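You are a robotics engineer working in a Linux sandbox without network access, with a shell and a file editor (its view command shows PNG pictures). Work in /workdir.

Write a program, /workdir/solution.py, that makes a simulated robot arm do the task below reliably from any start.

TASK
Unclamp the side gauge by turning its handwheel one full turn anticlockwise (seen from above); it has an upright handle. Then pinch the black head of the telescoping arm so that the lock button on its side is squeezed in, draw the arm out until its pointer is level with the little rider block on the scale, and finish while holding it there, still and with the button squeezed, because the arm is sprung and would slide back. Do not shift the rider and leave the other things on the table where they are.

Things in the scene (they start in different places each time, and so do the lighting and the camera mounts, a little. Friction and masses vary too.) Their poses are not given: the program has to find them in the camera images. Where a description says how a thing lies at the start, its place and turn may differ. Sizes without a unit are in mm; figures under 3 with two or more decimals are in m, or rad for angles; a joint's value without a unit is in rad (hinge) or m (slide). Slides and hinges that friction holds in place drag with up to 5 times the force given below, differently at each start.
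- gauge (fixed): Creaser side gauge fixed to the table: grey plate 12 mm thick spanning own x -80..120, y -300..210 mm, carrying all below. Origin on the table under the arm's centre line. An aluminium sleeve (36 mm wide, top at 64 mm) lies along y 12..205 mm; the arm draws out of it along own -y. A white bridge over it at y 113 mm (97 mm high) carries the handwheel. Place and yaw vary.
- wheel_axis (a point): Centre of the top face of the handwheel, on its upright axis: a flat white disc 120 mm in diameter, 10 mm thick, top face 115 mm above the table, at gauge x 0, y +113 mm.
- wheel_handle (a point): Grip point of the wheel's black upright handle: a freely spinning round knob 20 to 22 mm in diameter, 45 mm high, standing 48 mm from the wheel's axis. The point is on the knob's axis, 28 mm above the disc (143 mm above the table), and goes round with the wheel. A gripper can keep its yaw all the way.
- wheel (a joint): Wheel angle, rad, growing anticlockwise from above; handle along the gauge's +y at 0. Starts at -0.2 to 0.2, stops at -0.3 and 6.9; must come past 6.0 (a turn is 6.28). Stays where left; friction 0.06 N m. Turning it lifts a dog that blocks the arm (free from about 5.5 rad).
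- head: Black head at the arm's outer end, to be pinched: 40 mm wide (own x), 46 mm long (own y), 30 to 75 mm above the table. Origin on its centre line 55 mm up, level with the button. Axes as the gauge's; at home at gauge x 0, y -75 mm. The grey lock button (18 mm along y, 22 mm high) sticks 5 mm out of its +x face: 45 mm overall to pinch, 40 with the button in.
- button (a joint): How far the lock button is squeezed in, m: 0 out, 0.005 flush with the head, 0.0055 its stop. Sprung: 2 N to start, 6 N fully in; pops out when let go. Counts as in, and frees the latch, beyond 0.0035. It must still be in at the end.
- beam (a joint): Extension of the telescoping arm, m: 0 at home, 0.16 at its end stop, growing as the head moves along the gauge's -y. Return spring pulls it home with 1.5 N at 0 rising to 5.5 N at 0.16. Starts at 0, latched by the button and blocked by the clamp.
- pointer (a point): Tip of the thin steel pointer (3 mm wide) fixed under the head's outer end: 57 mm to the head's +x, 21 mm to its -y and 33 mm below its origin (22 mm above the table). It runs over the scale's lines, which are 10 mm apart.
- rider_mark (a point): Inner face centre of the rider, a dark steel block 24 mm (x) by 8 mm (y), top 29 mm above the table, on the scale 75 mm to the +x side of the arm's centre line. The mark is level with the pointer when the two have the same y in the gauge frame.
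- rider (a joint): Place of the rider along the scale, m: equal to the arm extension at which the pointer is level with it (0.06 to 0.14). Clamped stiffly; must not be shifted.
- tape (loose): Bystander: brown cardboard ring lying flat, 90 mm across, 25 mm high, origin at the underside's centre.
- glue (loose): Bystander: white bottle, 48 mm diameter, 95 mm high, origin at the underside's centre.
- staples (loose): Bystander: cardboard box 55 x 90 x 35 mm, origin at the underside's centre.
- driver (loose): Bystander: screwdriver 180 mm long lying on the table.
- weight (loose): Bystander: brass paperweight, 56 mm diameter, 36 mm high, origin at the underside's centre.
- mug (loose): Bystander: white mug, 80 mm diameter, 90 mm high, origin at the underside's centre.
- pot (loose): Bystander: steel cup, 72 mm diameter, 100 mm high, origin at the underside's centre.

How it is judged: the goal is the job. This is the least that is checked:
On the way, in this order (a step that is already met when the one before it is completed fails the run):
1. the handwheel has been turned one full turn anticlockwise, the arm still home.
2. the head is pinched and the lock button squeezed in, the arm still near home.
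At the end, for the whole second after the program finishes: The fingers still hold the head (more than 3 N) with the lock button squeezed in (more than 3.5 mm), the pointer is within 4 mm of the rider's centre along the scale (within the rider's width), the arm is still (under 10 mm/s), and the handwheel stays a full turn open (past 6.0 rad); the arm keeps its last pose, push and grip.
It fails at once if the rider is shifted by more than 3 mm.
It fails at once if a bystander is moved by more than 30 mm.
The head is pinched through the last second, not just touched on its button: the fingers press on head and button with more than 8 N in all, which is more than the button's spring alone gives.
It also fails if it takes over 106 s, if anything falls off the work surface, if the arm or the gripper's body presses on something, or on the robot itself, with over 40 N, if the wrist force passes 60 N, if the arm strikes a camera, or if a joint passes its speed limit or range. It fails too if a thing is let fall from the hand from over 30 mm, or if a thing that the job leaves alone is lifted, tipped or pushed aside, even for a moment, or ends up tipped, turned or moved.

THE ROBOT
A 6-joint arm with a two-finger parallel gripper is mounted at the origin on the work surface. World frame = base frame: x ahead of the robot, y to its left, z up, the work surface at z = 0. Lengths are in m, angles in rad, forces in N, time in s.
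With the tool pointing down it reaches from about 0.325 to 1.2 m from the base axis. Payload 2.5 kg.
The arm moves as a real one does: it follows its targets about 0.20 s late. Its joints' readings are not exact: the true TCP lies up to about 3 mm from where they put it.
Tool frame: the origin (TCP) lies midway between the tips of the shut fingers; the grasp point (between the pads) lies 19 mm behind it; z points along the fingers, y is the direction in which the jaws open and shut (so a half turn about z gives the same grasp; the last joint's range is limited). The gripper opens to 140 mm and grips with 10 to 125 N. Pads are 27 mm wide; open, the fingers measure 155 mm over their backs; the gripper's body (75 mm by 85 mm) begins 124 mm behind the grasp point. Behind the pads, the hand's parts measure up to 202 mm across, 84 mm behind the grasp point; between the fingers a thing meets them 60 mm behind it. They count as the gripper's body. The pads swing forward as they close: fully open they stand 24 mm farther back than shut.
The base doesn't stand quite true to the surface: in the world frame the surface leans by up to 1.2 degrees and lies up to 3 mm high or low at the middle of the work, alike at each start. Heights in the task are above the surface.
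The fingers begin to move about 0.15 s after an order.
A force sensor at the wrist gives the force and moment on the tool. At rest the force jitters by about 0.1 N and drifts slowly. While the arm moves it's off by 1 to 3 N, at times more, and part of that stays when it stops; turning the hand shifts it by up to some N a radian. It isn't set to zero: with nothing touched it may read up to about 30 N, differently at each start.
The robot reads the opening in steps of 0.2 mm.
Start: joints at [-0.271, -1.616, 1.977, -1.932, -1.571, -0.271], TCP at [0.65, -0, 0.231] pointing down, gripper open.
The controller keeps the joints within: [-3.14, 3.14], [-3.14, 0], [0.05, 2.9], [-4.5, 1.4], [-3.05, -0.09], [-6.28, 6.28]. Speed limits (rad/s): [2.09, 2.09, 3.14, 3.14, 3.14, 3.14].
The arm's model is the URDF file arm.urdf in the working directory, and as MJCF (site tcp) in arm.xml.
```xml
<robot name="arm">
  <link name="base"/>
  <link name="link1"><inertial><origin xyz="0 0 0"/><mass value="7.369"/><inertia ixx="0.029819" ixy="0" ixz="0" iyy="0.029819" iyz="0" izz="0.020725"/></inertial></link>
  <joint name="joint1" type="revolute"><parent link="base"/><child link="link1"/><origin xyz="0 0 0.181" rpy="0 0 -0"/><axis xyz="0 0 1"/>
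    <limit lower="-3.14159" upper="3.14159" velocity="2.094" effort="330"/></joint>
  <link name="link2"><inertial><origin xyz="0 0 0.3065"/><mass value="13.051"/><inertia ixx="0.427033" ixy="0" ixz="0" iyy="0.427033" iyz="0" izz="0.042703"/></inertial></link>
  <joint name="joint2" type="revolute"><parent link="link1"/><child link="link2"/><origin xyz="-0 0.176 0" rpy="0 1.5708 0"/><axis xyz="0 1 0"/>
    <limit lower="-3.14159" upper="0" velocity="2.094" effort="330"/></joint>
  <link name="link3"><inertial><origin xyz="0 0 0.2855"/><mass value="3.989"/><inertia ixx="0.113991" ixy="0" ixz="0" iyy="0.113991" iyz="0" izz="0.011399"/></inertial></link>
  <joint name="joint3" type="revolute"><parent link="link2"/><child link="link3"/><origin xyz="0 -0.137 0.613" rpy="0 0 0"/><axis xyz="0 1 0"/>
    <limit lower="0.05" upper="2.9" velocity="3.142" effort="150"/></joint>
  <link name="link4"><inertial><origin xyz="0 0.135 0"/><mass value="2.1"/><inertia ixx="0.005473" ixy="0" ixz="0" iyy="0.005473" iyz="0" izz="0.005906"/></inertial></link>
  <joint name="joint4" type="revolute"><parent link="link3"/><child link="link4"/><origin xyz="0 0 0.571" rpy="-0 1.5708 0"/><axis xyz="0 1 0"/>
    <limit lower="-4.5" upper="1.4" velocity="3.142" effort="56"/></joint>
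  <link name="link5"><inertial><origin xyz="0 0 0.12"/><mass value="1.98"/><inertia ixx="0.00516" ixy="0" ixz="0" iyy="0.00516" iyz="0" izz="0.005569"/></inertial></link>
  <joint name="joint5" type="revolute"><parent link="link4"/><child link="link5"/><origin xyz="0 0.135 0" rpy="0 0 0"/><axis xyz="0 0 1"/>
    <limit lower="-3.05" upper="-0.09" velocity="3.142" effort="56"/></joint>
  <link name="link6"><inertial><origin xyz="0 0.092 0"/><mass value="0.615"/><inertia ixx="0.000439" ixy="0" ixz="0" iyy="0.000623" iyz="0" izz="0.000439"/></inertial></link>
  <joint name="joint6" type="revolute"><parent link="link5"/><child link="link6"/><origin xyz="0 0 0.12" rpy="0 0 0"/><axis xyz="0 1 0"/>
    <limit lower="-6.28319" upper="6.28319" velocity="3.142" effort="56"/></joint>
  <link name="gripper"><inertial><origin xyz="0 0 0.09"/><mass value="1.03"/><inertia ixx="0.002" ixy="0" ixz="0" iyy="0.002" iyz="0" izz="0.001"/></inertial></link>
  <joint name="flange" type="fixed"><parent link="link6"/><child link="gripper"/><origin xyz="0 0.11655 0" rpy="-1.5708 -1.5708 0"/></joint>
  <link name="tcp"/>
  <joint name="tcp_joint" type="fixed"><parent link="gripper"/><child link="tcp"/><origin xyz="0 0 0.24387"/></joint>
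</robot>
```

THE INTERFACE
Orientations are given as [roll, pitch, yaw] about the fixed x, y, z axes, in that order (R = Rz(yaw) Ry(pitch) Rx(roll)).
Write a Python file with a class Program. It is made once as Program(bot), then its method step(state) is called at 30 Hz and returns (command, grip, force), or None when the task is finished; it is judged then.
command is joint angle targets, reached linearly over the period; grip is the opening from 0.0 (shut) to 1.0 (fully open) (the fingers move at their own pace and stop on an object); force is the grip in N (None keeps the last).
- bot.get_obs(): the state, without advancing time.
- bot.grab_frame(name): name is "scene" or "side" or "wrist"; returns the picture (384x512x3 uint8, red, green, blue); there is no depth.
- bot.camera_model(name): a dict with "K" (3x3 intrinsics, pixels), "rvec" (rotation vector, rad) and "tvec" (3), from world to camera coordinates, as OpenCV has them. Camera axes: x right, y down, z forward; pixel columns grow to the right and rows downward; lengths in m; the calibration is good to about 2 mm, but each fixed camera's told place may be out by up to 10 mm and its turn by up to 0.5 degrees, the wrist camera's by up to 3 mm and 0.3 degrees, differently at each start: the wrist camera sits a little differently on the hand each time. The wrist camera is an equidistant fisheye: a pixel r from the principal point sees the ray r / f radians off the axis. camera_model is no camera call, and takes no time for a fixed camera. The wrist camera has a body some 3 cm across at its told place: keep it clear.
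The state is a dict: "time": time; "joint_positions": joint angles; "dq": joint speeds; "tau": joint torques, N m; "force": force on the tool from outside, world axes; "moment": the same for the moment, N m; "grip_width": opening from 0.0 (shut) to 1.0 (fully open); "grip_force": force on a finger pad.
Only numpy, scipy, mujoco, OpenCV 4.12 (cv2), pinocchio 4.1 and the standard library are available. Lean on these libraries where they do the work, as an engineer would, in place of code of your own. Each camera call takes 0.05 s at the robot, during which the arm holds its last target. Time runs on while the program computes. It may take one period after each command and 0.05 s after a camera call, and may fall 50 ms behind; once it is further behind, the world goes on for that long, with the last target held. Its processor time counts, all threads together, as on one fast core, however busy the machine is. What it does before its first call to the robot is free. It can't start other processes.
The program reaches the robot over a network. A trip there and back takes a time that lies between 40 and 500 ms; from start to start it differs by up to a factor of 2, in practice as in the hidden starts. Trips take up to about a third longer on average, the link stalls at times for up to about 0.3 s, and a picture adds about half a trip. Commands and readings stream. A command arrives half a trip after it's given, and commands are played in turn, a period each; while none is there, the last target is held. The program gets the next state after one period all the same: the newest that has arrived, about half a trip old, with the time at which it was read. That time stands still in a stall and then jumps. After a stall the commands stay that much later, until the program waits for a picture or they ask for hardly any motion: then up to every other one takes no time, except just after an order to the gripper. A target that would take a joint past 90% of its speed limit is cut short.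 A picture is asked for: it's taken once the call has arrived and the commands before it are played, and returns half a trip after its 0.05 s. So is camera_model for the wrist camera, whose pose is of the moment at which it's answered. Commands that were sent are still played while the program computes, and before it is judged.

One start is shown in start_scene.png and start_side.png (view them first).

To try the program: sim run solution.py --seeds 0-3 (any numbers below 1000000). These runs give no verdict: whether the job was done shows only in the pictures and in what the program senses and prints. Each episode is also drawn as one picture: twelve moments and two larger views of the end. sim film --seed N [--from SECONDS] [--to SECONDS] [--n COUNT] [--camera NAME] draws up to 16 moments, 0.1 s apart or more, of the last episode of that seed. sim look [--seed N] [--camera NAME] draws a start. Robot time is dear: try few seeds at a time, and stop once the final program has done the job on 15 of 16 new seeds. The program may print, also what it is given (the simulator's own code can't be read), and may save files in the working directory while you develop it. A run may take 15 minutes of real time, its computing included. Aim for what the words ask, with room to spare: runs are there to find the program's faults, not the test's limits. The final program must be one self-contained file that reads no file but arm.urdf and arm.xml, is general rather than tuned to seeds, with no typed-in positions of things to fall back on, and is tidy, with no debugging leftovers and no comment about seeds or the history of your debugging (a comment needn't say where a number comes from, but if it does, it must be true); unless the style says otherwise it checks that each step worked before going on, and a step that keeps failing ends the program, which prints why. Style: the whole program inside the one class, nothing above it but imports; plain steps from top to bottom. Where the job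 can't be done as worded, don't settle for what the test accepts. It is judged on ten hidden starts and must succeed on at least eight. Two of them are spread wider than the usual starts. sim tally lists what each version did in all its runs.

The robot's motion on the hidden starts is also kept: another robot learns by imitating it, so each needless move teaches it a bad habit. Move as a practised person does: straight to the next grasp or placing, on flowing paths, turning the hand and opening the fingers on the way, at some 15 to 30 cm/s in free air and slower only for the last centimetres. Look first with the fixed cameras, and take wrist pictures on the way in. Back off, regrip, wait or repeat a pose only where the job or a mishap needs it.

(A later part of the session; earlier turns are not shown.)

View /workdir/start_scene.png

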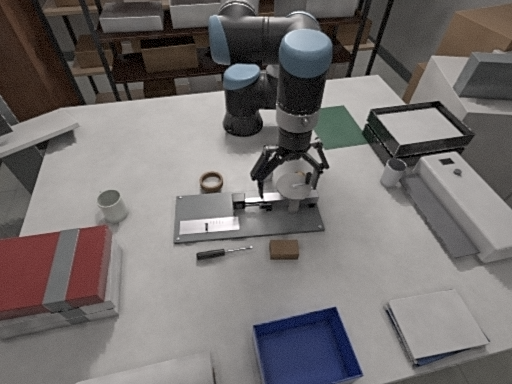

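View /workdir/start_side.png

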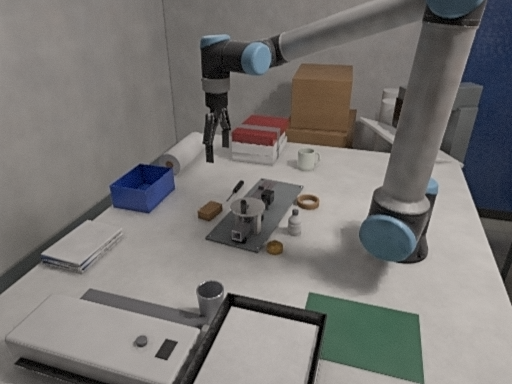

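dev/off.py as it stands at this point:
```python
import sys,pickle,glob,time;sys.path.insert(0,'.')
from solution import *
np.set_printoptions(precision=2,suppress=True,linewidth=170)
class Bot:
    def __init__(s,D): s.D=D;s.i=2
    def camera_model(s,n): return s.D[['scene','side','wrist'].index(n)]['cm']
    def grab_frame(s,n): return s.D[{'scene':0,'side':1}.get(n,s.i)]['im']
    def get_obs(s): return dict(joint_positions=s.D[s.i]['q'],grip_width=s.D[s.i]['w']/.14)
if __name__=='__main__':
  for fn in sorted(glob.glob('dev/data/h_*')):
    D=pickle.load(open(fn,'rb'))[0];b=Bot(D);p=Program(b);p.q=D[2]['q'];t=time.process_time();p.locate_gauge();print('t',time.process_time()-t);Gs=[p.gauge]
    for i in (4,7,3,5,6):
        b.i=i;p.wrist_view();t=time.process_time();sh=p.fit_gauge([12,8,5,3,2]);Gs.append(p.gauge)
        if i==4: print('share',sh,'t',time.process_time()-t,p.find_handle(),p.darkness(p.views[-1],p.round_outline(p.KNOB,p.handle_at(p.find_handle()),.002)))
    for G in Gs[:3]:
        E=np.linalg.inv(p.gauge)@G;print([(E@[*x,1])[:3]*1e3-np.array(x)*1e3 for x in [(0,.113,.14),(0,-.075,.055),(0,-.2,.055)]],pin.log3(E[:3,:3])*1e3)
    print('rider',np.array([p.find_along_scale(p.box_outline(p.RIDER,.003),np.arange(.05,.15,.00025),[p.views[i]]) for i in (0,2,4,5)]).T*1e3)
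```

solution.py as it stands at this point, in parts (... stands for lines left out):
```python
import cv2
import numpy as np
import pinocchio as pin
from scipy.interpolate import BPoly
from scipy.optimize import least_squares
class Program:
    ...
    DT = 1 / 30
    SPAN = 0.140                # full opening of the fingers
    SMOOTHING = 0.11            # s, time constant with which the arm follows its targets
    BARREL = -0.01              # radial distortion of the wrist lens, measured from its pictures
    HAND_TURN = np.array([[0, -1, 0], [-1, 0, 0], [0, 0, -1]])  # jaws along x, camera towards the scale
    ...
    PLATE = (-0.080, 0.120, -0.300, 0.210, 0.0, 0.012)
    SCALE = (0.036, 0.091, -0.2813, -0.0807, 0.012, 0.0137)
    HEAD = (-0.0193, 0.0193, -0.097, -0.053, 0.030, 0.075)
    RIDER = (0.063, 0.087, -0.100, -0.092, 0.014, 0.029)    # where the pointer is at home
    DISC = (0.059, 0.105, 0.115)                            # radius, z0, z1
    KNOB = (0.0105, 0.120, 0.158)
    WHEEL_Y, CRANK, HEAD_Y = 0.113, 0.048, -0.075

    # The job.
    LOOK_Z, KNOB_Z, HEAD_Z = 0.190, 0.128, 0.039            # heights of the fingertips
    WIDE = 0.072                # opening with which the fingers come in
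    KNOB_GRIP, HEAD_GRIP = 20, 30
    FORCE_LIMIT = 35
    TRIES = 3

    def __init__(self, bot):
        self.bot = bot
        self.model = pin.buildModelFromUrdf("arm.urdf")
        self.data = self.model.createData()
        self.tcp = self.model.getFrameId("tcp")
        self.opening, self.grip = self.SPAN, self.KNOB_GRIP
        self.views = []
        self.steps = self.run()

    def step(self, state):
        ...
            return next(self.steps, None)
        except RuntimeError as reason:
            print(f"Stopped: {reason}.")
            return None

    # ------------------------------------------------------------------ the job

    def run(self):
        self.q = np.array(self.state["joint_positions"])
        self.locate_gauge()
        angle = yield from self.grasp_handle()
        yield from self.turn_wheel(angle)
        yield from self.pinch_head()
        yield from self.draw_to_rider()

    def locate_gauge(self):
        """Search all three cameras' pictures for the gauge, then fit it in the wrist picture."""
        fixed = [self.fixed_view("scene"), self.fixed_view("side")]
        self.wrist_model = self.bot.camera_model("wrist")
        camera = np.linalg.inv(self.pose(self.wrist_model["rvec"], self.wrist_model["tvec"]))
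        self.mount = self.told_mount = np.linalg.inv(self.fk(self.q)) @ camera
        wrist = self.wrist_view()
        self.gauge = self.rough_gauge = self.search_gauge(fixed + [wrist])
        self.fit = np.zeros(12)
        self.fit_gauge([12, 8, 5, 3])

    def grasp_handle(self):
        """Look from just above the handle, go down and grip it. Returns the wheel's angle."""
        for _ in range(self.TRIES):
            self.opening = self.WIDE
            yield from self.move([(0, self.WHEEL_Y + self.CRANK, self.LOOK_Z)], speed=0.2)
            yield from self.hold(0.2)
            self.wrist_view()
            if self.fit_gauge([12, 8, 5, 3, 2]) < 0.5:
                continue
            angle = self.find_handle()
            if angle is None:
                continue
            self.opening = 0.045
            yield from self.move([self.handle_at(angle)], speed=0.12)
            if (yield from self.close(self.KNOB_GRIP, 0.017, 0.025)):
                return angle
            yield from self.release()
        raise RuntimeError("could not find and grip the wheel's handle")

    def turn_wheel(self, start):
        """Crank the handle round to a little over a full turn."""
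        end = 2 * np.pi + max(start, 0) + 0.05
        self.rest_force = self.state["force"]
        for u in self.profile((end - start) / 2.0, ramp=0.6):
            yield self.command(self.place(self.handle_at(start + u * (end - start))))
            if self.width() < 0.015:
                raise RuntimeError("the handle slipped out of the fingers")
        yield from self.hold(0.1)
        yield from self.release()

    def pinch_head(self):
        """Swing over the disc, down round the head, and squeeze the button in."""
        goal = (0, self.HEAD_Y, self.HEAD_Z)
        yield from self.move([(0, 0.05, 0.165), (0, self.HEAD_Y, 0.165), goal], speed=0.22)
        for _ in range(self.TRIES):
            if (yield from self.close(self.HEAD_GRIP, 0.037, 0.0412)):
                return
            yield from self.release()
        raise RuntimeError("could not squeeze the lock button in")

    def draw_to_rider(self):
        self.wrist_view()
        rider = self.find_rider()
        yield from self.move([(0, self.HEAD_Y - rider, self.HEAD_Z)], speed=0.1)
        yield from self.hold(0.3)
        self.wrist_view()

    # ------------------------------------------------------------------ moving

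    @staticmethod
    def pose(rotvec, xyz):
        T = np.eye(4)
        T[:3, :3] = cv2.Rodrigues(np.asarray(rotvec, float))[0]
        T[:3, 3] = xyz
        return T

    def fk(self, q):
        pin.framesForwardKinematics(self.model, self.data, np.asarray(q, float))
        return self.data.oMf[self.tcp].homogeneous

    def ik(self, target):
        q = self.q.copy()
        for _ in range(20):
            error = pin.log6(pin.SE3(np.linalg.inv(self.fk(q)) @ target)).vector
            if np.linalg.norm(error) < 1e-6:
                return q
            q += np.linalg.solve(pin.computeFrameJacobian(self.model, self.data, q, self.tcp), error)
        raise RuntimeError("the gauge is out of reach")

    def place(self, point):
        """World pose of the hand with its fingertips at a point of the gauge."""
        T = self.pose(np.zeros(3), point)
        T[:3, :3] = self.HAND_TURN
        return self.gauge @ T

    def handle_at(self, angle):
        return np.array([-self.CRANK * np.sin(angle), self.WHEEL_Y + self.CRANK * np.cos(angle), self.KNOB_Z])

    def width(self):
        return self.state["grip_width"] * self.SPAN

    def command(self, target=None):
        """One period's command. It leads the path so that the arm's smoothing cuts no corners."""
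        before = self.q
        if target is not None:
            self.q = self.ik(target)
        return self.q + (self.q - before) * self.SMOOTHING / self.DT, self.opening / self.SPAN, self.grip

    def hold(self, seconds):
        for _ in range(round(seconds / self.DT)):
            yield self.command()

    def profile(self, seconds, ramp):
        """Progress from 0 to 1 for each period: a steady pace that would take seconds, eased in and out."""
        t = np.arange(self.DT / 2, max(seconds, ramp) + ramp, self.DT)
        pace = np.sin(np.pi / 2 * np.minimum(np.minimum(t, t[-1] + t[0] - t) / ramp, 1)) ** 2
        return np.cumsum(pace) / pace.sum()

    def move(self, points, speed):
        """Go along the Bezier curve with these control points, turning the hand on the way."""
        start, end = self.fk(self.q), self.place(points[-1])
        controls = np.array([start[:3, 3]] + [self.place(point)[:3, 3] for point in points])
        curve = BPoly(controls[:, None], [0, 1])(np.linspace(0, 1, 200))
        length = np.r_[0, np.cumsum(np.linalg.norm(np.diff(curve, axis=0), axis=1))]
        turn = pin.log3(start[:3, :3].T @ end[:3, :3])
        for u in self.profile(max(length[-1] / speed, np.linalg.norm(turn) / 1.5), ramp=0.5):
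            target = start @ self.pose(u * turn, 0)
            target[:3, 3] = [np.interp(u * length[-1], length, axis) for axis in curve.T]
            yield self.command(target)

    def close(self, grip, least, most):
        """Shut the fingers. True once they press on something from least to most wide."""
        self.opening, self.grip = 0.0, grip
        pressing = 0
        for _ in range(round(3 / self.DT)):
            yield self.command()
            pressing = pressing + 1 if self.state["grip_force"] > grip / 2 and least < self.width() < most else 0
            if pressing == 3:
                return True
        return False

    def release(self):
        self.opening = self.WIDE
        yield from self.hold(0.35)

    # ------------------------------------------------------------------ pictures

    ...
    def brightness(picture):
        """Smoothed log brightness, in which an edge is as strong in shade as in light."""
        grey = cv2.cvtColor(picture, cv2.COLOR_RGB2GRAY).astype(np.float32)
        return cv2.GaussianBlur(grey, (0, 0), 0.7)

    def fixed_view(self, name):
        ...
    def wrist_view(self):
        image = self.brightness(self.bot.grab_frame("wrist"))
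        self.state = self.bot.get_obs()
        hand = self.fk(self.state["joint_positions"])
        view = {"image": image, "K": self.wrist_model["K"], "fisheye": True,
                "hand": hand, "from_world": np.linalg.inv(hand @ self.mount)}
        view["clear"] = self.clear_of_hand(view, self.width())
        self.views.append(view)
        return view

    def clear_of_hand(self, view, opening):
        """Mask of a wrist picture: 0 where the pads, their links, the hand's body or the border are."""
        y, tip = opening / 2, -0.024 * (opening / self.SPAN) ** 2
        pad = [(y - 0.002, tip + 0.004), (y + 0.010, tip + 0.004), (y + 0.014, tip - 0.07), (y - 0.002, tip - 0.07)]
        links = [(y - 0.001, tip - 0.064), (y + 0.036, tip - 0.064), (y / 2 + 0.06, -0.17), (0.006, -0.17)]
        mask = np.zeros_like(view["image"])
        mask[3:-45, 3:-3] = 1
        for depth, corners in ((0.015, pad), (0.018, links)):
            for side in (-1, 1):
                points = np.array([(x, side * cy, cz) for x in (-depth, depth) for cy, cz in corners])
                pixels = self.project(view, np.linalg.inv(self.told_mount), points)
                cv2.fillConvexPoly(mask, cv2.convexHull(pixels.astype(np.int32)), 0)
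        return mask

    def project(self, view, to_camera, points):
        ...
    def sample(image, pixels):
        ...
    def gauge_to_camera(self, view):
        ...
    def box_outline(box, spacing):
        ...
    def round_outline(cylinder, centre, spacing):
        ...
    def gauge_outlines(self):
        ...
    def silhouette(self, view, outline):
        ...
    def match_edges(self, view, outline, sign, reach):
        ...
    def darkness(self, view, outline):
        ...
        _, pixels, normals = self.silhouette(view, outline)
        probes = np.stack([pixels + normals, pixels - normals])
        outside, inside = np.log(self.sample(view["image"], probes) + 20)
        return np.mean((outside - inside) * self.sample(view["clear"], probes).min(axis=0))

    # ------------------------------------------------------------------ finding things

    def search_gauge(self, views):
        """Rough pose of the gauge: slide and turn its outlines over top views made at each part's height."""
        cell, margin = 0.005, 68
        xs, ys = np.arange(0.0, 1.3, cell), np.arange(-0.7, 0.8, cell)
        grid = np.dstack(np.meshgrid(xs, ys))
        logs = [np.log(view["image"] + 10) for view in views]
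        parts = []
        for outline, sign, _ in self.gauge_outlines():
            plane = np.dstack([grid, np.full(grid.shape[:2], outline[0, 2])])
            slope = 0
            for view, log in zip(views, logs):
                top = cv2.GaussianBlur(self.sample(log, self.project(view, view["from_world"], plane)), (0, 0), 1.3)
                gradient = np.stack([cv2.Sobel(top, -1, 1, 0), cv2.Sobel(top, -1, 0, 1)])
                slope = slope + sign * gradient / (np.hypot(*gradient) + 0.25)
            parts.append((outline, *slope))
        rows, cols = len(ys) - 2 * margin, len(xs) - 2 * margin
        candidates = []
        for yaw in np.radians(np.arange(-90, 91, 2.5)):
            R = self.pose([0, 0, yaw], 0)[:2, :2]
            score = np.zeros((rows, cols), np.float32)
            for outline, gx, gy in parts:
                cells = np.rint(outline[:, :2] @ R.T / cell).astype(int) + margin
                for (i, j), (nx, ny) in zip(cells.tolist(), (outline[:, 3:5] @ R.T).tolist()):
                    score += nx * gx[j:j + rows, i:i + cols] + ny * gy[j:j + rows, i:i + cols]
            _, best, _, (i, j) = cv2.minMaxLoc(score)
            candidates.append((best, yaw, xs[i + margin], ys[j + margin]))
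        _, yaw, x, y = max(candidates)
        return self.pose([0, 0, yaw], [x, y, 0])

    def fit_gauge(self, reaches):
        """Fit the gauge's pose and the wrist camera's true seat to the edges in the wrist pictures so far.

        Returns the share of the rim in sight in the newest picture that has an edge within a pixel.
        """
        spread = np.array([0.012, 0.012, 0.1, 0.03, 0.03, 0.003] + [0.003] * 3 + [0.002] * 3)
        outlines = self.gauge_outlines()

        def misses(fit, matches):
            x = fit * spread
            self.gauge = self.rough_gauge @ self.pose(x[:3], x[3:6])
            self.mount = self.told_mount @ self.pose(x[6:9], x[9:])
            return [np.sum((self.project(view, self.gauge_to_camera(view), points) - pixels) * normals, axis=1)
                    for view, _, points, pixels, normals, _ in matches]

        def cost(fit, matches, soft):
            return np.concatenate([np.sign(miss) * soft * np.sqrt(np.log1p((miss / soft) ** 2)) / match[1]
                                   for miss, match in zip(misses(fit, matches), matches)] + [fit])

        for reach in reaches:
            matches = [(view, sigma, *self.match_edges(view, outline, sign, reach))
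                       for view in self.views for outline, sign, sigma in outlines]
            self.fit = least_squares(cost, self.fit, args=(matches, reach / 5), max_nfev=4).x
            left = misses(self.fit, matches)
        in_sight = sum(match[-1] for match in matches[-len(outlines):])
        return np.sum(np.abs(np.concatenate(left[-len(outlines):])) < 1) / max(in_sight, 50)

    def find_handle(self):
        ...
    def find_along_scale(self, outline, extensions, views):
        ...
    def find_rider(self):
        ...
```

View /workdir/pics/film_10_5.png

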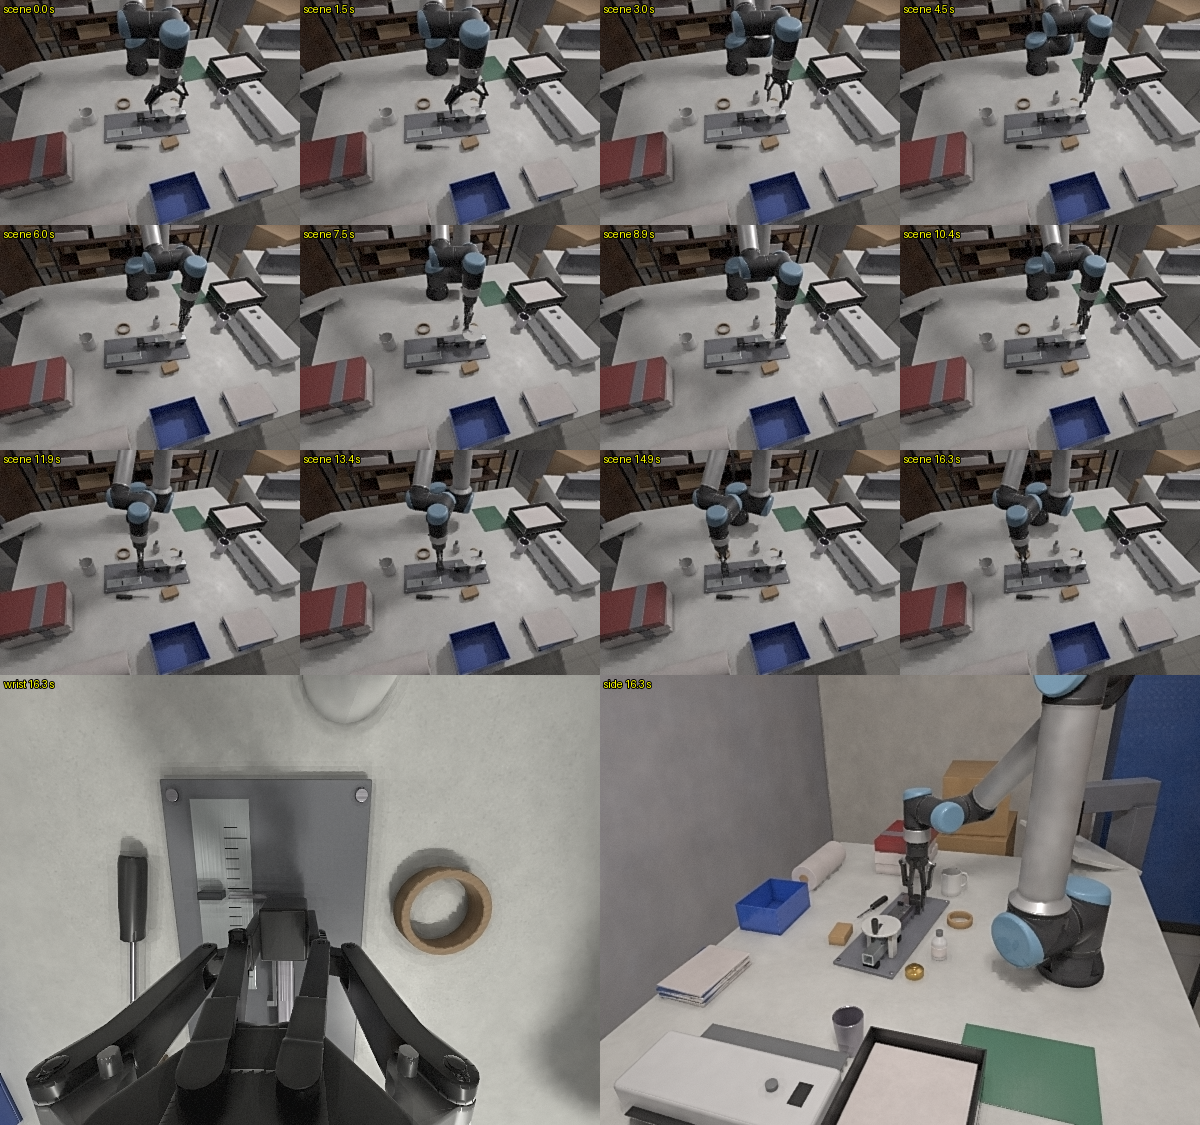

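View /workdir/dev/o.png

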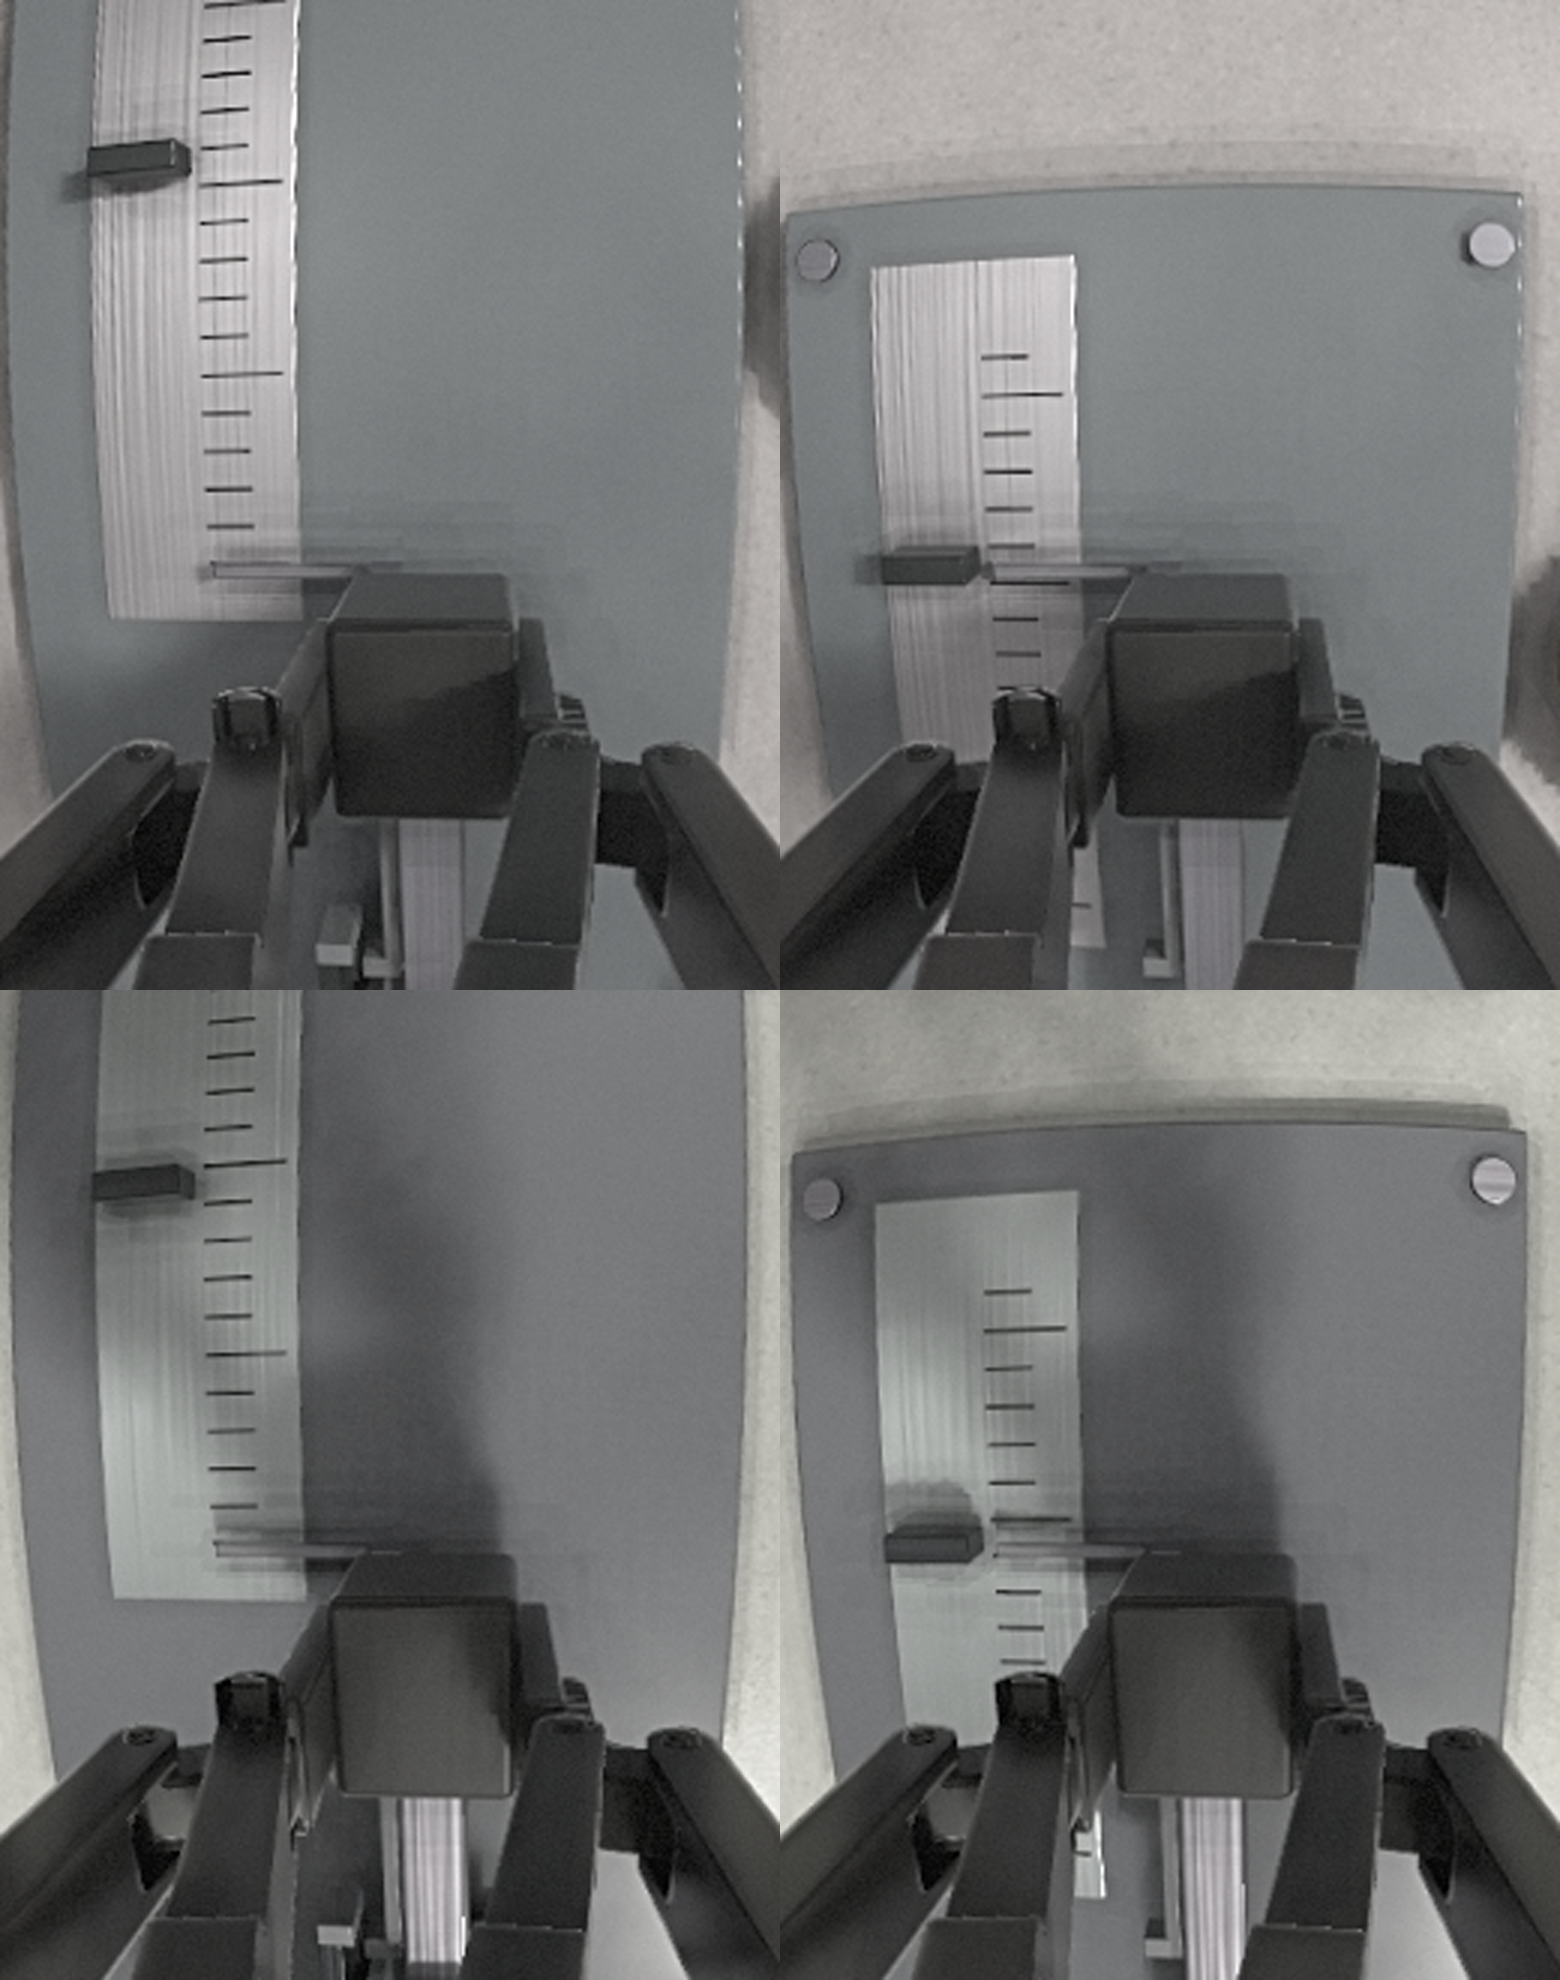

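```bash
cd /workdir; cat > dev/pad.py <<'E'
import sys;sys.path.insert(0,'dev')
from off import *
for fn in sorted(glob.glob('dev/data/h_*'))+sorted(glob.glob('dev/data/r_*')):
    D=pickle.load(open(fn,'rb'))[0];b=Bot(D);p=Program(b);p.q=D[2]['q'];p.locate_gauge()
    b.i=4 if '/h_' in fn else 3;v=p.wrist_view();p.fit_gauge([12,8,5,3,2])
    print(fn,(p.fit*np.array([0.012, 0.012, 0.1, 0.03, 0.03, 0.003] + [0.003] * 3 + [0.002] * 3))[6:]*1e3)
    for v,w in ((p.views[0],D[2]['w']),(v,D[b.i]['w'])):
      o=[]
      for side in (-1,1):
        ys=np.arange(-.005,.005,.0001);X,Y=np.meshgrid(np.linspace(-.009,.009,10),ys)
        P=np.dstack([X,side*(w/2+Y),0*X-.024*(w/.14)**2])
        pr=p.sample(v['image'],p.project(v,np.linalg.inv(p.mount),P)).mean(1)
        d=pr[:-8]-pr[8:];o.append(ys[np.argmax(d)+4]*1e3);o.append(d.max())
      print('  ',np.array(o),'mid (tool y) %.2f'%((o[2]-o[0])/2))
cv2.imwrite('dev/o.png',cv2.resize(D[3]['im'][170:330,120:360,::-1],None,fx=5,fy=5,interpolation=cv2.INTER_CUBIC))
E
python dev/pad.py
```

View /workdir/dev/o.png

```text
dev/data/h_1799217380092467520.pkl [ 0.06 -0.12 -0.12 -0.9  -0.11  0.8 ]
   [ 1.6  24.88  1.4  33.48] mid (tool y) -0.10
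   [ 0.4  28.99  0.5  29.65] mid (tool y) 0.05
dev/data/h_1799217380505549016.pkl [-3.78 -2.1  -1.04  0.43  1.63  0.38]
   [-0.1  34.83  1.9  19.73] mid (tool y) 1.00
   [-0.9  26.15  1.1  28.35] mid (tool y) 1.00
dev/data/h_1799217380935178623.pkl [-0.22 -0.26 -0.1   0.32  0.05 -0.24]
   [ 0.4  13.09  1.4   9.27] mid (tool y) 0.50
   [-0.4  12.1   0.5  22.97] mid (tool y) 0.45
dev/data/h_1799217381424440213.pkl [ 0.49  0.21  0.51 -0.01 -0.76 -0.52]
   [ 2.3  21.36  1.1  13.06] mid (tool y) -0.60
   [ 0.8  37.84 -0.1  19.  ] mid (tool y) -0.45
dev/data/r_1799217621493205064.pkl [-0.37 -0.23 -0.13  0.65  0.06 -0.2 ]
   [ 0.   12.85  1.7   9.01] mid (tool y) 0.85
   [-0.8  17.04  0.8  23.1 ] mid (tool y) 0.80
dev/data/r_1799217623035075286.pkl [-3.74 -1.96 -1.05  0.81  1.54  0.38]
   [-0.6  34.54  2.3  19.49] mid (tool y) 1.45
   [-1.4  28.29  1.5  29.08] mid (tool y) 1.45
```

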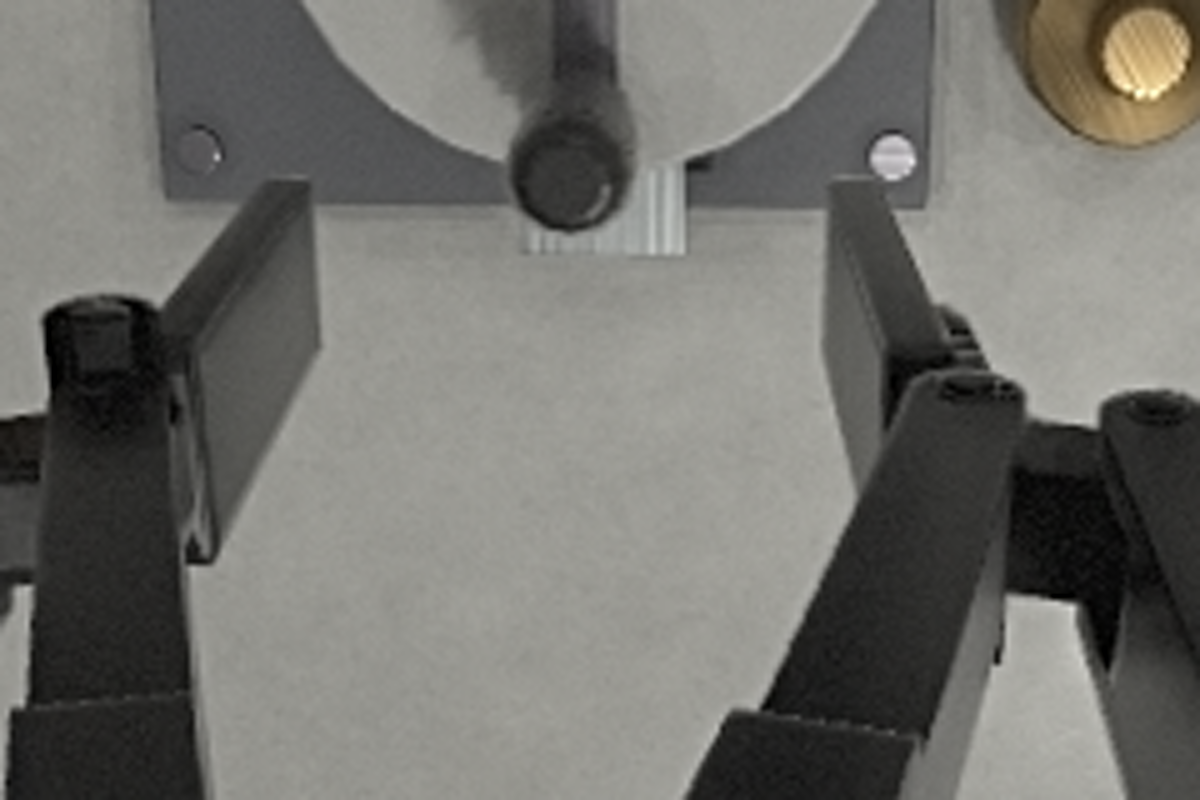

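```bash
cd /workdir; python - <<'E'
s=open('solution.py').read()
def rep(a,b):
    global s
    assert s.count(a)==1,a
    s=s.replace(a,b)
def between(a,b,new):
    global s
    i=s.index(a);j=s.index(b,i) if b else len(s);s=s[:i]+new+s[j:]
between("    # The job.\n","    def __init__",'''    # The job.
    LOOK_Z, KNOB_Z, HEAD_Z = 0.190, 0.128, 0.039            # heights of the fingertips
    WIDE, NARROW = 0.072, 0.045                             # openings for coming in
    KNOB_GRIP, HEAD_GRIP = 20, 30                           # N
    KNOB_WIDTH, HEAD_WIDTH = (0.017, 0.025), (0.037, 0.041)  # openings of a good grip; the head's has the button in
    JAMMED = 35                 # N along the table
    GIVE = 7e-5                 # m/s per N with which the hand gives way to a side load
    LEVEL = 0.0015              # pointer to rider
    TRIES = 3

''')
between("    def run(self):","    # ------------------------------------------------------------------ moving",'''    def run(self):
        self.q = np.array(self.state["joint_positions"])
        self.look_round()
        yield from self.unclamp()
        yield from self.set_arm()
        print("Done: holding the arm with its pointer at the rider.")

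    def look_round(self):
        """Find the gauge in a picture from each camera."""
        self.fixed_views = [self.fixed_view("scene"), self.fixed_view("side")]
        self.wrist_model = self.bot.camera_model("wrist")
        camera = np.linalg.inv(self.pose(self.wrist_model["rvec"], self.wrist_model["tvec"]))
        self.mount = self.told_mount = np.linalg.inv(self.fk(self.q)) @ camera
        self.wrist_view()
        self.locate_gauge()

    def unclamp(self):
        """Look from just above the handle, grip it, crank it round and let go."""
        angle, goal = 0.0, None
        for _ in range(self.TRIES):
            self.opening = self.WIDE
            yield from self.move([self.handle_at(angle, self.LOOK_Z)], speed=0.2)
            yield from self.hold(0.2)
            self.find_pads(self.wrist_view())
            if not self.fit_gauge([14, 9, 5, 3, 2]):
                why = "the gauge cannot be made out in the pictures"
                self.locate_gauge()
                continue
            seen = self.find_handle(angle)
            if seen is None:
                why = "the wheel's handle cannot be made out"
                continue
            angle = seen
            goal = goal or 2 * np.pi + max(angle, 0) + 0.05

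            self.opening = self.NARROW
            yield from self.move([self.handle_at(angle, self.KNOB_Z)], speed=0.12)
            why = "the fingers do not close on the handle"
            if (yield from self.close(self.KNOB_GRIP, self.KNOB_WIDTH)):
                why = "the wheel jams or its handle slips out"
                angle = yield from self.crank(angle, goal)
            yield from self.release()
            if angle == goal:
                return
        raise RuntimeError(why)

    def crank(self, start, goal):
        """Carry the handle round the wheel's axis. Returns the angle reached."""
        for u in self.profile((goal - start) / 2.0, ramp=0.6):
            angle = start + u * (goal - start)
            x, y, _ = self.in_gauge(self.state["joint_positions"]) - [0, self.WHEEL_Y, 0]
            if not self.holding(self.KNOB_WIDTH):
                return angle - (angle - np.arctan2(-x, y) + 0.5) % (2 * np.pi) + 0.5
            self.give_way(np.array([x, y, 0]) / np.hypot(x, y))
            yield self.command(self.place(self.handle_at(angle, self.KNOB_Z)))
        return goal

    def set_arm(self):
        """Swing over the disc and down round the head, pinch it and draw it to the rider."""
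        home = np.array([0, self.HEAD_Y, self.HEAD_Z])
        yield from self.move([(0, 0.05, 0.165), (0, self.HEAD_Y, 0.165), home], speed=0.22)
        for _ in range(self.TRIES):
            why = "the lock button cannot be squeezed in"
            if (yield from self.close(self.HEAD_GRIP, self.HEAD_WIDTH)):
                why = "the arm jams, slips or does not come level with the rider"
                if (yield from self.draw()):
                    return
            yield from self.move([home], speed=0.1)
            yield from self.release()
        raise RuntimeError(why)

    def draw(self):
        """Draw the pinched head out until a picture shows the pointer level with the rider."""
        view = self.wrist_view()
        self.fit_gauge([4, 2])
        home = self.find_head(view, 0.0)
        extension, gap = 0.0, self.find_rider(view)
        for _ in range(self.TRIES):
            start = self.in_gauge(self.q)
            for u in self.profile(abs(gap) / 0.1, ramp=0.5):
                if not self.holding(self.HEAD_WIDTH):
                    return False
                self.give_way(np.array([1, 0, 0]))
                yield self.command(self.place(start - [0, u * gap, 0]))
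            yield from self.hold(0.25)
            view = self.wrist_view()
            extension = self.find_head(view, extension + gap) - home
            gap = self.find_rider(view) - extension
            if abs(gap) < self.LEVEL:
                return self.holding(self.HEAD_WIDTH)
        return False

''')
between("    def handle_at","    def command",'''    def in_gauge(self, q):
        """Where joint angles put the fingertips on the gauge."""
        return (np.linalg.inv(self.gauge) @ self.fk(q))[:3, 3]

    def handle_at(self, angle, z):
        return np.array([-self.CRANK * np.sin(angle), self.WHEEL_Y + self.CRANK * np.cos(angle), z])

''')
between("    def close(self","    def release",'''    def width(self):
        return self.state["grip_width"] * self.SPAN

    def load(self):
        """Force on the hand since the fingers were last free, in the gauge's axes."""
        return self.gauge[:3, :3].T @ (self.state["force"] - self.free_force)

    def gripping(self, widths):
        return self.state["grip_force"] > self.grip / 3 and widths[0] < self.width() < widths[1]

    def holding(self, widths):
        return self.gripping(widths) and np.linalg.norm(self.load()[:2]) < self.JAMMED

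    def give_way(self, direction):
        """A load in a direction in which the mechanism cannot move means that the gauge lies further that way."""
        push = self.load() @ direction
        push -= np.clip(push, -2, 2)
        self.gauge = self.gauge @ self.pose(np.zeros(3), self.GIVE * self.DT * push * direction)

    def close(self, grip, widths):
        """Shut the fingers. True once they press on something of the right width."""
        self.opening, self.grip = 0.0, grip
        free, firm = [self.state["force"]], 0
        for _ in range(round(3 / self.DT)):
            yield self.command()
            if self.width() > widths[1] + 0.008:
                free.append(self.state["force"])
            firm = firm + 1 if self.gripping(widths) else 0
            if firm == 3:
                self.free_force = np.median(free[-8:], axis=0)
                return True
        return False

''')
rep("yield from self.hold(0.35)","yield from self.hold(0.3)")
rep('''        """Smoothed log brightness, in which an edge is as strong in shade as in light."""\n''','')
rep('''        view["clear"] = self.clear_of_hand(view, self.width())
''','''        view["clear"] = self.clear_of_hand(view)
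''')
rep('''"fisheye": True,
''','''"fisheye": True, "pads": None,
''')
rep('''    def clear_of_hand(self, view, opening):''','''    def pad_tip(self):
        """Tool y and z of a pad's inner edge at its tip; the pads swing back as they open."""
        return self.width() / 2, -0.024 * self.state["grip_width"] ** 2

    def clear_of_hand(self, view):''')
rep("y, tip = opening / 2, -0.024 * (opening / self.SPAN) ** 2","y, tip = self.pad_tip()")
rep('''    def search_gauge(self, views):''','''    def locate_gauge(self):
        self.gauge = self.rough_gauge = self.search_gauge(self.fixed_views + self.views[-1:])
        self.mount, self.fit = self.told_mount, np.zeros(12)
        self.fit_gauge([12, 8, 5, 3])

    def search_gauge(self, views):''')
rep('''        Returns the share of the rim in sight in the newest picture that has an edge within a pixel.
''','''        True if enough of the rim in sight in the newest picture then lies within a pixel of an edge.
''')
rep('''            return np.concatenate([np.sign(miss) * soft * np.sqrt(np.log1p((miss / soft) ** 2)) / match[1]
                                   for miss, match in zip(misses(fit, matches), matches)] + [fit])
''','''            edges = [np.sign(miss) * soft * np.sqrt(np.log1p((miss / soft) ** 2)) / match[1]
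                     for miss, match in zip(misses(fit, matches), matches)]
            pads = [(self.project(view, np.linalg.inv(self.mount), view["pads"][0]) - view["pads"][1])[:, 0].mean() / 0.1
                    for view in self.views if view["pads"]]
            return np.concatenate(edges + [pads, fit])
''')
between("        return np.sum(np.abs(np.concatenate(left",None,'''        self.share = np.sum(np.abs(np.concatenate(left[-len(outlines):])) < 1) / max(in_sight, 50)
        return self.share > 0.45

    def find_pads(self, view):
        """Note where the pads' inner edges show in a picture: they tie the camera to the middle of the jaws."""
        y, tip = self.pad_tip()
        offsets = np.arange(-0.005, 0.005, 0.0001)
        to_camera = np.linalg.inv(self.told_mount)
        across, outward = np.meshgrid(np.linspace(-0.009, 0.009, 10), y + offsets)
        found = []
        for side in (-1, 1):
            probes = np.dstack([across, side * outward, np.full_like(across, tip)])
            profile = self.sample(view["image"], self.project(view, to_camera, probes)).mean(axis=1)
            found.append((0, side * (y + offsets[4 + np.argmax(profile[:-8] - profile[8:])]), tip))
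        if abs(found[1][1] - found[0][1] - 2 * y) < 0.0025:
            view["pads"] = np.array([(0, -y, tip), (0, y, tip)]), self.project(view, to_camera, np.array(found))

    def find_handle(self, near):
        """The wheel's angle, from where the dark knob is in the newest picture, or None."""
        angles = near + np.arange(-0.5, 0.5, 0.01)
        scores = [self.darkness(self.views[-1], self.round_outline(self.KNOB, self.handle_at(angle, 0), 0.002))
                  for angle in angles]
        return angles[np.argmax(scores)] if max(scores) > 0.06 else None

    def find_along_scale(self, view, outline, extensions, name):
        """The extension that takes an outline onto its dark part in a picture."""
        scores = [self.darkness(view, outline - [0, s, 0, 0, 0, 0]) for s in extensions]
        if max(scores) < 0.04:
            raise RuntimeError(f"the {name} cannot be made out")
        return extensions[np.argmax(scores)]

    def find_rider(self, view):
        return self.find_along_scale(view, self.box_outline(self.RIDER, 0.003), np.arange(0.05, 0.15, 0.0004), "rider")

    def find_head(self, view, near):
        """The arm's extension, from the head's inner top edge, which shows between the fingers."""
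        outline = self.box_outline(self.HEAD, 0.002)
        edge = outline[(outline[:, 4] > 0) & (np.abs(outline[:, 0]) < 0.012)]
        return self.find_along_scale(view, edge, near + np.arange(-0.012, 0.012, 0.0002), "head")
''')
open('solution.py','w').write(s)
E
cat > dev/ev.py <<'E'
import sys;sys.path.insert(0,'dev')
from off import *
for fn in sorted(glob.glob('dev/data/r_*'))[-int(sys.argv[1]):]:
    D,L=pickle.load(open(fn,'rb'))[:2];b=Bot(D);p=Program(b);p.q=D[2]['q'];p.look_round();s0=p.share;G0=p.gauge
    b.i=3;v=p.wrist_view();p.find_pads(v);p.fit_gauge([14,9,5,3,2]);s1=p.share;a=p.find_handle(0);dk=p.darkness(v,p.round_outline(p.KNOB,p.handle_at(a,0),.002))
    e0=((np.linalg.inv(p.gauge)@G0)@[0,.113,.14,1]-[0,.113,.14,0])[:3]*1e3
    b.i=4;v2=p.wrist_view();p.fit_gauge([4,2]);h0=p.find_head(v2,0);r0=p.find_rider(v2)
    b.i=5;v3=p.wrist_view();h1=p.find_head(v3,r0);r1=p.find_rider(v3)
    o=p.box_outline(p.HEAD,.002);e=o[(o[:,4]>0)&(abs(o[:,0])<.012)];R=p.box_outline(p.RIDER,.003);sh=lambda s:[0,s,0,0,0,0]
    print(fn[-12:-4],len(D),'xy',p.gauge[:2,3],'yaw %.0f sh %.2f %.2f pads %d knob %.2f (%.2f)'%(np.degrees(np.arctan2(p.gauge[1,0],p.gauge[0,0])),s0,s1,v['pads'] is not None,a,dk),'e0',e0,'h0 %.1f r0 %.1f r1 %.1f gap %.1f'%(h0*1e3,r0*1e3,r1*1e3,(r1-h1+h0)*1e3),np.array([p.darkness(v2,e-sh(h0)),p.darkness(v3,e-sh(h1)),p.darkness(v2,R-sh(r0)),p.darkness(v3,R-sh(r1))]))
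    for ph in ('crank','draw'):
        I=[i for i,l in enumerate(L) if ph in l[2]]
        if not I: continue
        f0=L[I[0]-10][0]['force'];F=np.array([L[i][4][:3,:3].T@(L[i][0]['force']-f0) for i in I]);w=[L[i][0]['grip_width']*140 for i in I]
        print('      ',ph,'min',F.min(0),'max',F.max(0),'end',F[-1],'w %.1f..%.1f'%(min(w),max(w)),'gave',(L[I[-1]][4]-L[I[0]][4])[:3,3]*1e3)
E
python dev/ev.py 2; cat solution.py dev/wrap.py > dev/logged.py; sim run dev/logged.py --seeds 4-9 | grep -v -e drawn -e pkl -e printed; python dev/ev.py 6
```

```text
93205064 6 xy [ 0.58 -0.04] yaw -14 sh 0.59 0.64 pads 1 knob 0.20 (0.15) e0 [-1.03  0.6  -1.45] h0 1.2 r0 105.2 r1 106.4 gap 1.2 [0.5  0.49 0.37 0.31]
       draw min [-6.55  0.33  8.26] max [-2.69  5.26 11.85] end [-6.55  3.32 11.23] w 39.2..39.2 gave [0. 0. 0.]
35075286 6 xy [ 0.53 -0.02] yaw -7 sh 0.60 0.93 pads 1 knob 0.04 (0.14) e0 [-1.1   1.13 -2.79] h0 1.0 r0 94.0 r1 95.6 gap 1.8 [0.31 0.29 0.25 0.34]
       draw min [ 14.81   0.87 -15.24] max [23.13  5.44 -6.16] end [ 22.61   3.92 -13.93] w 38.9..38.9 gave [0. 0. 0.]
seed 4: ran (16.82 s, 0.63 s of it while the program computed)
  peaks (forces smoothed over 0.04 s; joint_speed as a share of its limit): {'wrist_N': 26.02, 'joint_speed': 0.53}
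    Done: holding the arm with its pointer at the rider.
seed 5: ran (16.31 s, 0.65 s of it while the program computed)
  peaks (forces smoothed over 0.04 s; joint_speed as a share of its limit): {'wrist_N': 12.37, 'joint_speed': 0.54}
    Done: holding the arm with its pointer at the rider.
seed 6: ran (16.83 s, 0.62 s of it while the program computed)
  peaks (forces smoothed over 0.04 s; joint_speed as a share of its limit): {'wrist_N': 10.71, 'joint_speed': 0.5}
    Done: holding the arm with its pointer at the rider.
seed 7: ran (18.21 s, 0.62 s of it while the program computed)
  peaks (forces smoothed over 0.04 s; joint_speed as a share of its limit): {'wrist_N': 24.49, 'joint_speed': 0.42}
    Done: holding the arm with its pointer at the rider.
seed 8: ran (18.18 s, 0.63 s of it while the program computed)
  peaks (forces smoothed over 0.04 s; joint_speed as a share of its limit): {'wrist_N': 17.58, 'joint_speed': 0.36}
    Done: holding the arm with its pointer at the rider.
seed 9: ran (19.6 s, 0.63 s of it while the program computed)
  peaks (forces smoothed over 0.04 s; joint_speed as a share of its limit): {'wrist_N': 39.27, 'joint_speed': 0.44}
    Done: holding the arm with its pointer at the rider.
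6 run
48911976 6 xy [ 0.58 -0.04] yaw -14 sh 0.59 0.64 pads 1 knob 0.20 (0.15) e0 [-1.03  0.6  -1.45] h0 1.2 r0 105.6 r1 106.4 gap 1.0 [0.49 0.5  0.43 0.32]
       crank min [ -4.12  -3.11 -10.73] max [12.57  9.77  1.87] end [ 1.7  -3.11  0.63] w 20.6..20.6 gave [0.53 0.05 0.  ]
       draw min [-12.26   0.24   3.25] max [ 3.42  4.93 18.83] end [2.6  3.88 4.54] w 39.2..39.2 gave [-0.31  0.08 -0.  ]
20896079 6 xy [ 0.53 -0.03] yaw -7 sh 0.60 0.93 pads 1 knob 0.04 (0.14) e0 [-1.1   1.13 -2.79] h0 1.0 r0 94.0 r1 95.2 gap 1.4 [0.33 0.3  0.26 0.36]
       crank min [-3.36 -3.57 -7.03] max [9.26 7.29 2.56] end [ 0.58 -2.74  0.49] w 20.8..20.8 gave [0.32 0.04 0.  ]
       draw min [ 5.64 -0.32 -4.32] max [9.91 5.23 1.52] end [ 7.37  3.47 -1.26] w 39.1..39.1 gave [ 0.55 -0.07  0.01]
84373339 6 xy [0.63 0.1 ] yaw -4 sh 0.53 0.78 pads 1 knob 0.01 (0.19) e0 [ 0.53 -3.04  5.86] h0 1.2 r0 129.6 r1 130.0 gap 1.0 [0.33 0.34 0.36 0.28]
       crank min [-4.34 -5.29 -5.95] max [7.52 5.75 5.67] end [ 0.72 -2.7   0.94] w 20.6..20.6 gave [0.21 0.   0.  ]
       draw min [-0.64 -0.57  0.56] max [7.66 5.88 5.88] end [6.95 5.39 0.99] w 39.1..39.1 gave [ 0.3  -0.02  0.  ]
21337128 6 xy [0.5  0.16] yaw -9 sh 0.89 0.80 pads 1 knob -0.16 (0.17) e0 [-0.65 -0.01  1.28] h0 0.6 r0 75.2 r1 74.8 gap -0.2 [0.4  0.41 0.46 0.38]
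       crank min [-10.83  -6.36  -4.34] max [ 2.8   5.52 10.85] end [-1.01 -3.56  2.67] w 20.6..20.6 gave [-0.36  0.19 -0.  ]
       draw min [-10.83  -0.82   9.11] max [-0.38  4.91 16.9 ] end [-2.93  4.07 12.8 ] w 39.2..39.2 gave [-0.28  0.04 -0.  ]
49492820 6 xy [0.59 0.17] yaw 10 sh 0.63 0.76 pads 1 knob -0.13 (0.18) e0 [ 1.62 -4.67  8.1 ] h0 0.8 r0 85.2 r1 85.6 gap 0.6 [0.45 0.49 0.39 0.31]
       crank min [ -3.79  -5.84 -11.34] max [14.02  8.34  1.3 ] end [ 1.26 -2.77 -0.24] w 20.6..20.6 gave [0.61 0.16 0.01]
       draw min [-6.15  0.43  3.89] max [ 4.06  4.87 11.86] end [3.76 3.45 4.74] w 39.1..39.1 gave [-0.05 -0.01 -0.  ]
07436387 7 xy [ 0.5  -0.07] yaw 10 sh 0.62 0.71 pads 1 knob -0.01 (0.12) e0 [-1.47  0.4   0.39] h0 0.8 r0 123.2 r1 124.0 gap 1.8 [0.32 0.29 0.19 0.21]
       crank min [ -3.34  -9.45 -19.04] max [15.    9.27  4.25] end [ 0.84 -2.17 -3.93] w 20.6..20.8 gave [0.93 0.17 0.02]
       draw min [-27.86   1.14   3.82] max [-1.94  6.4  26.75] end [-2.66  4.99  5.33] w 39.1..39.2 gave [-1.73 -0.3  -0.02]
```

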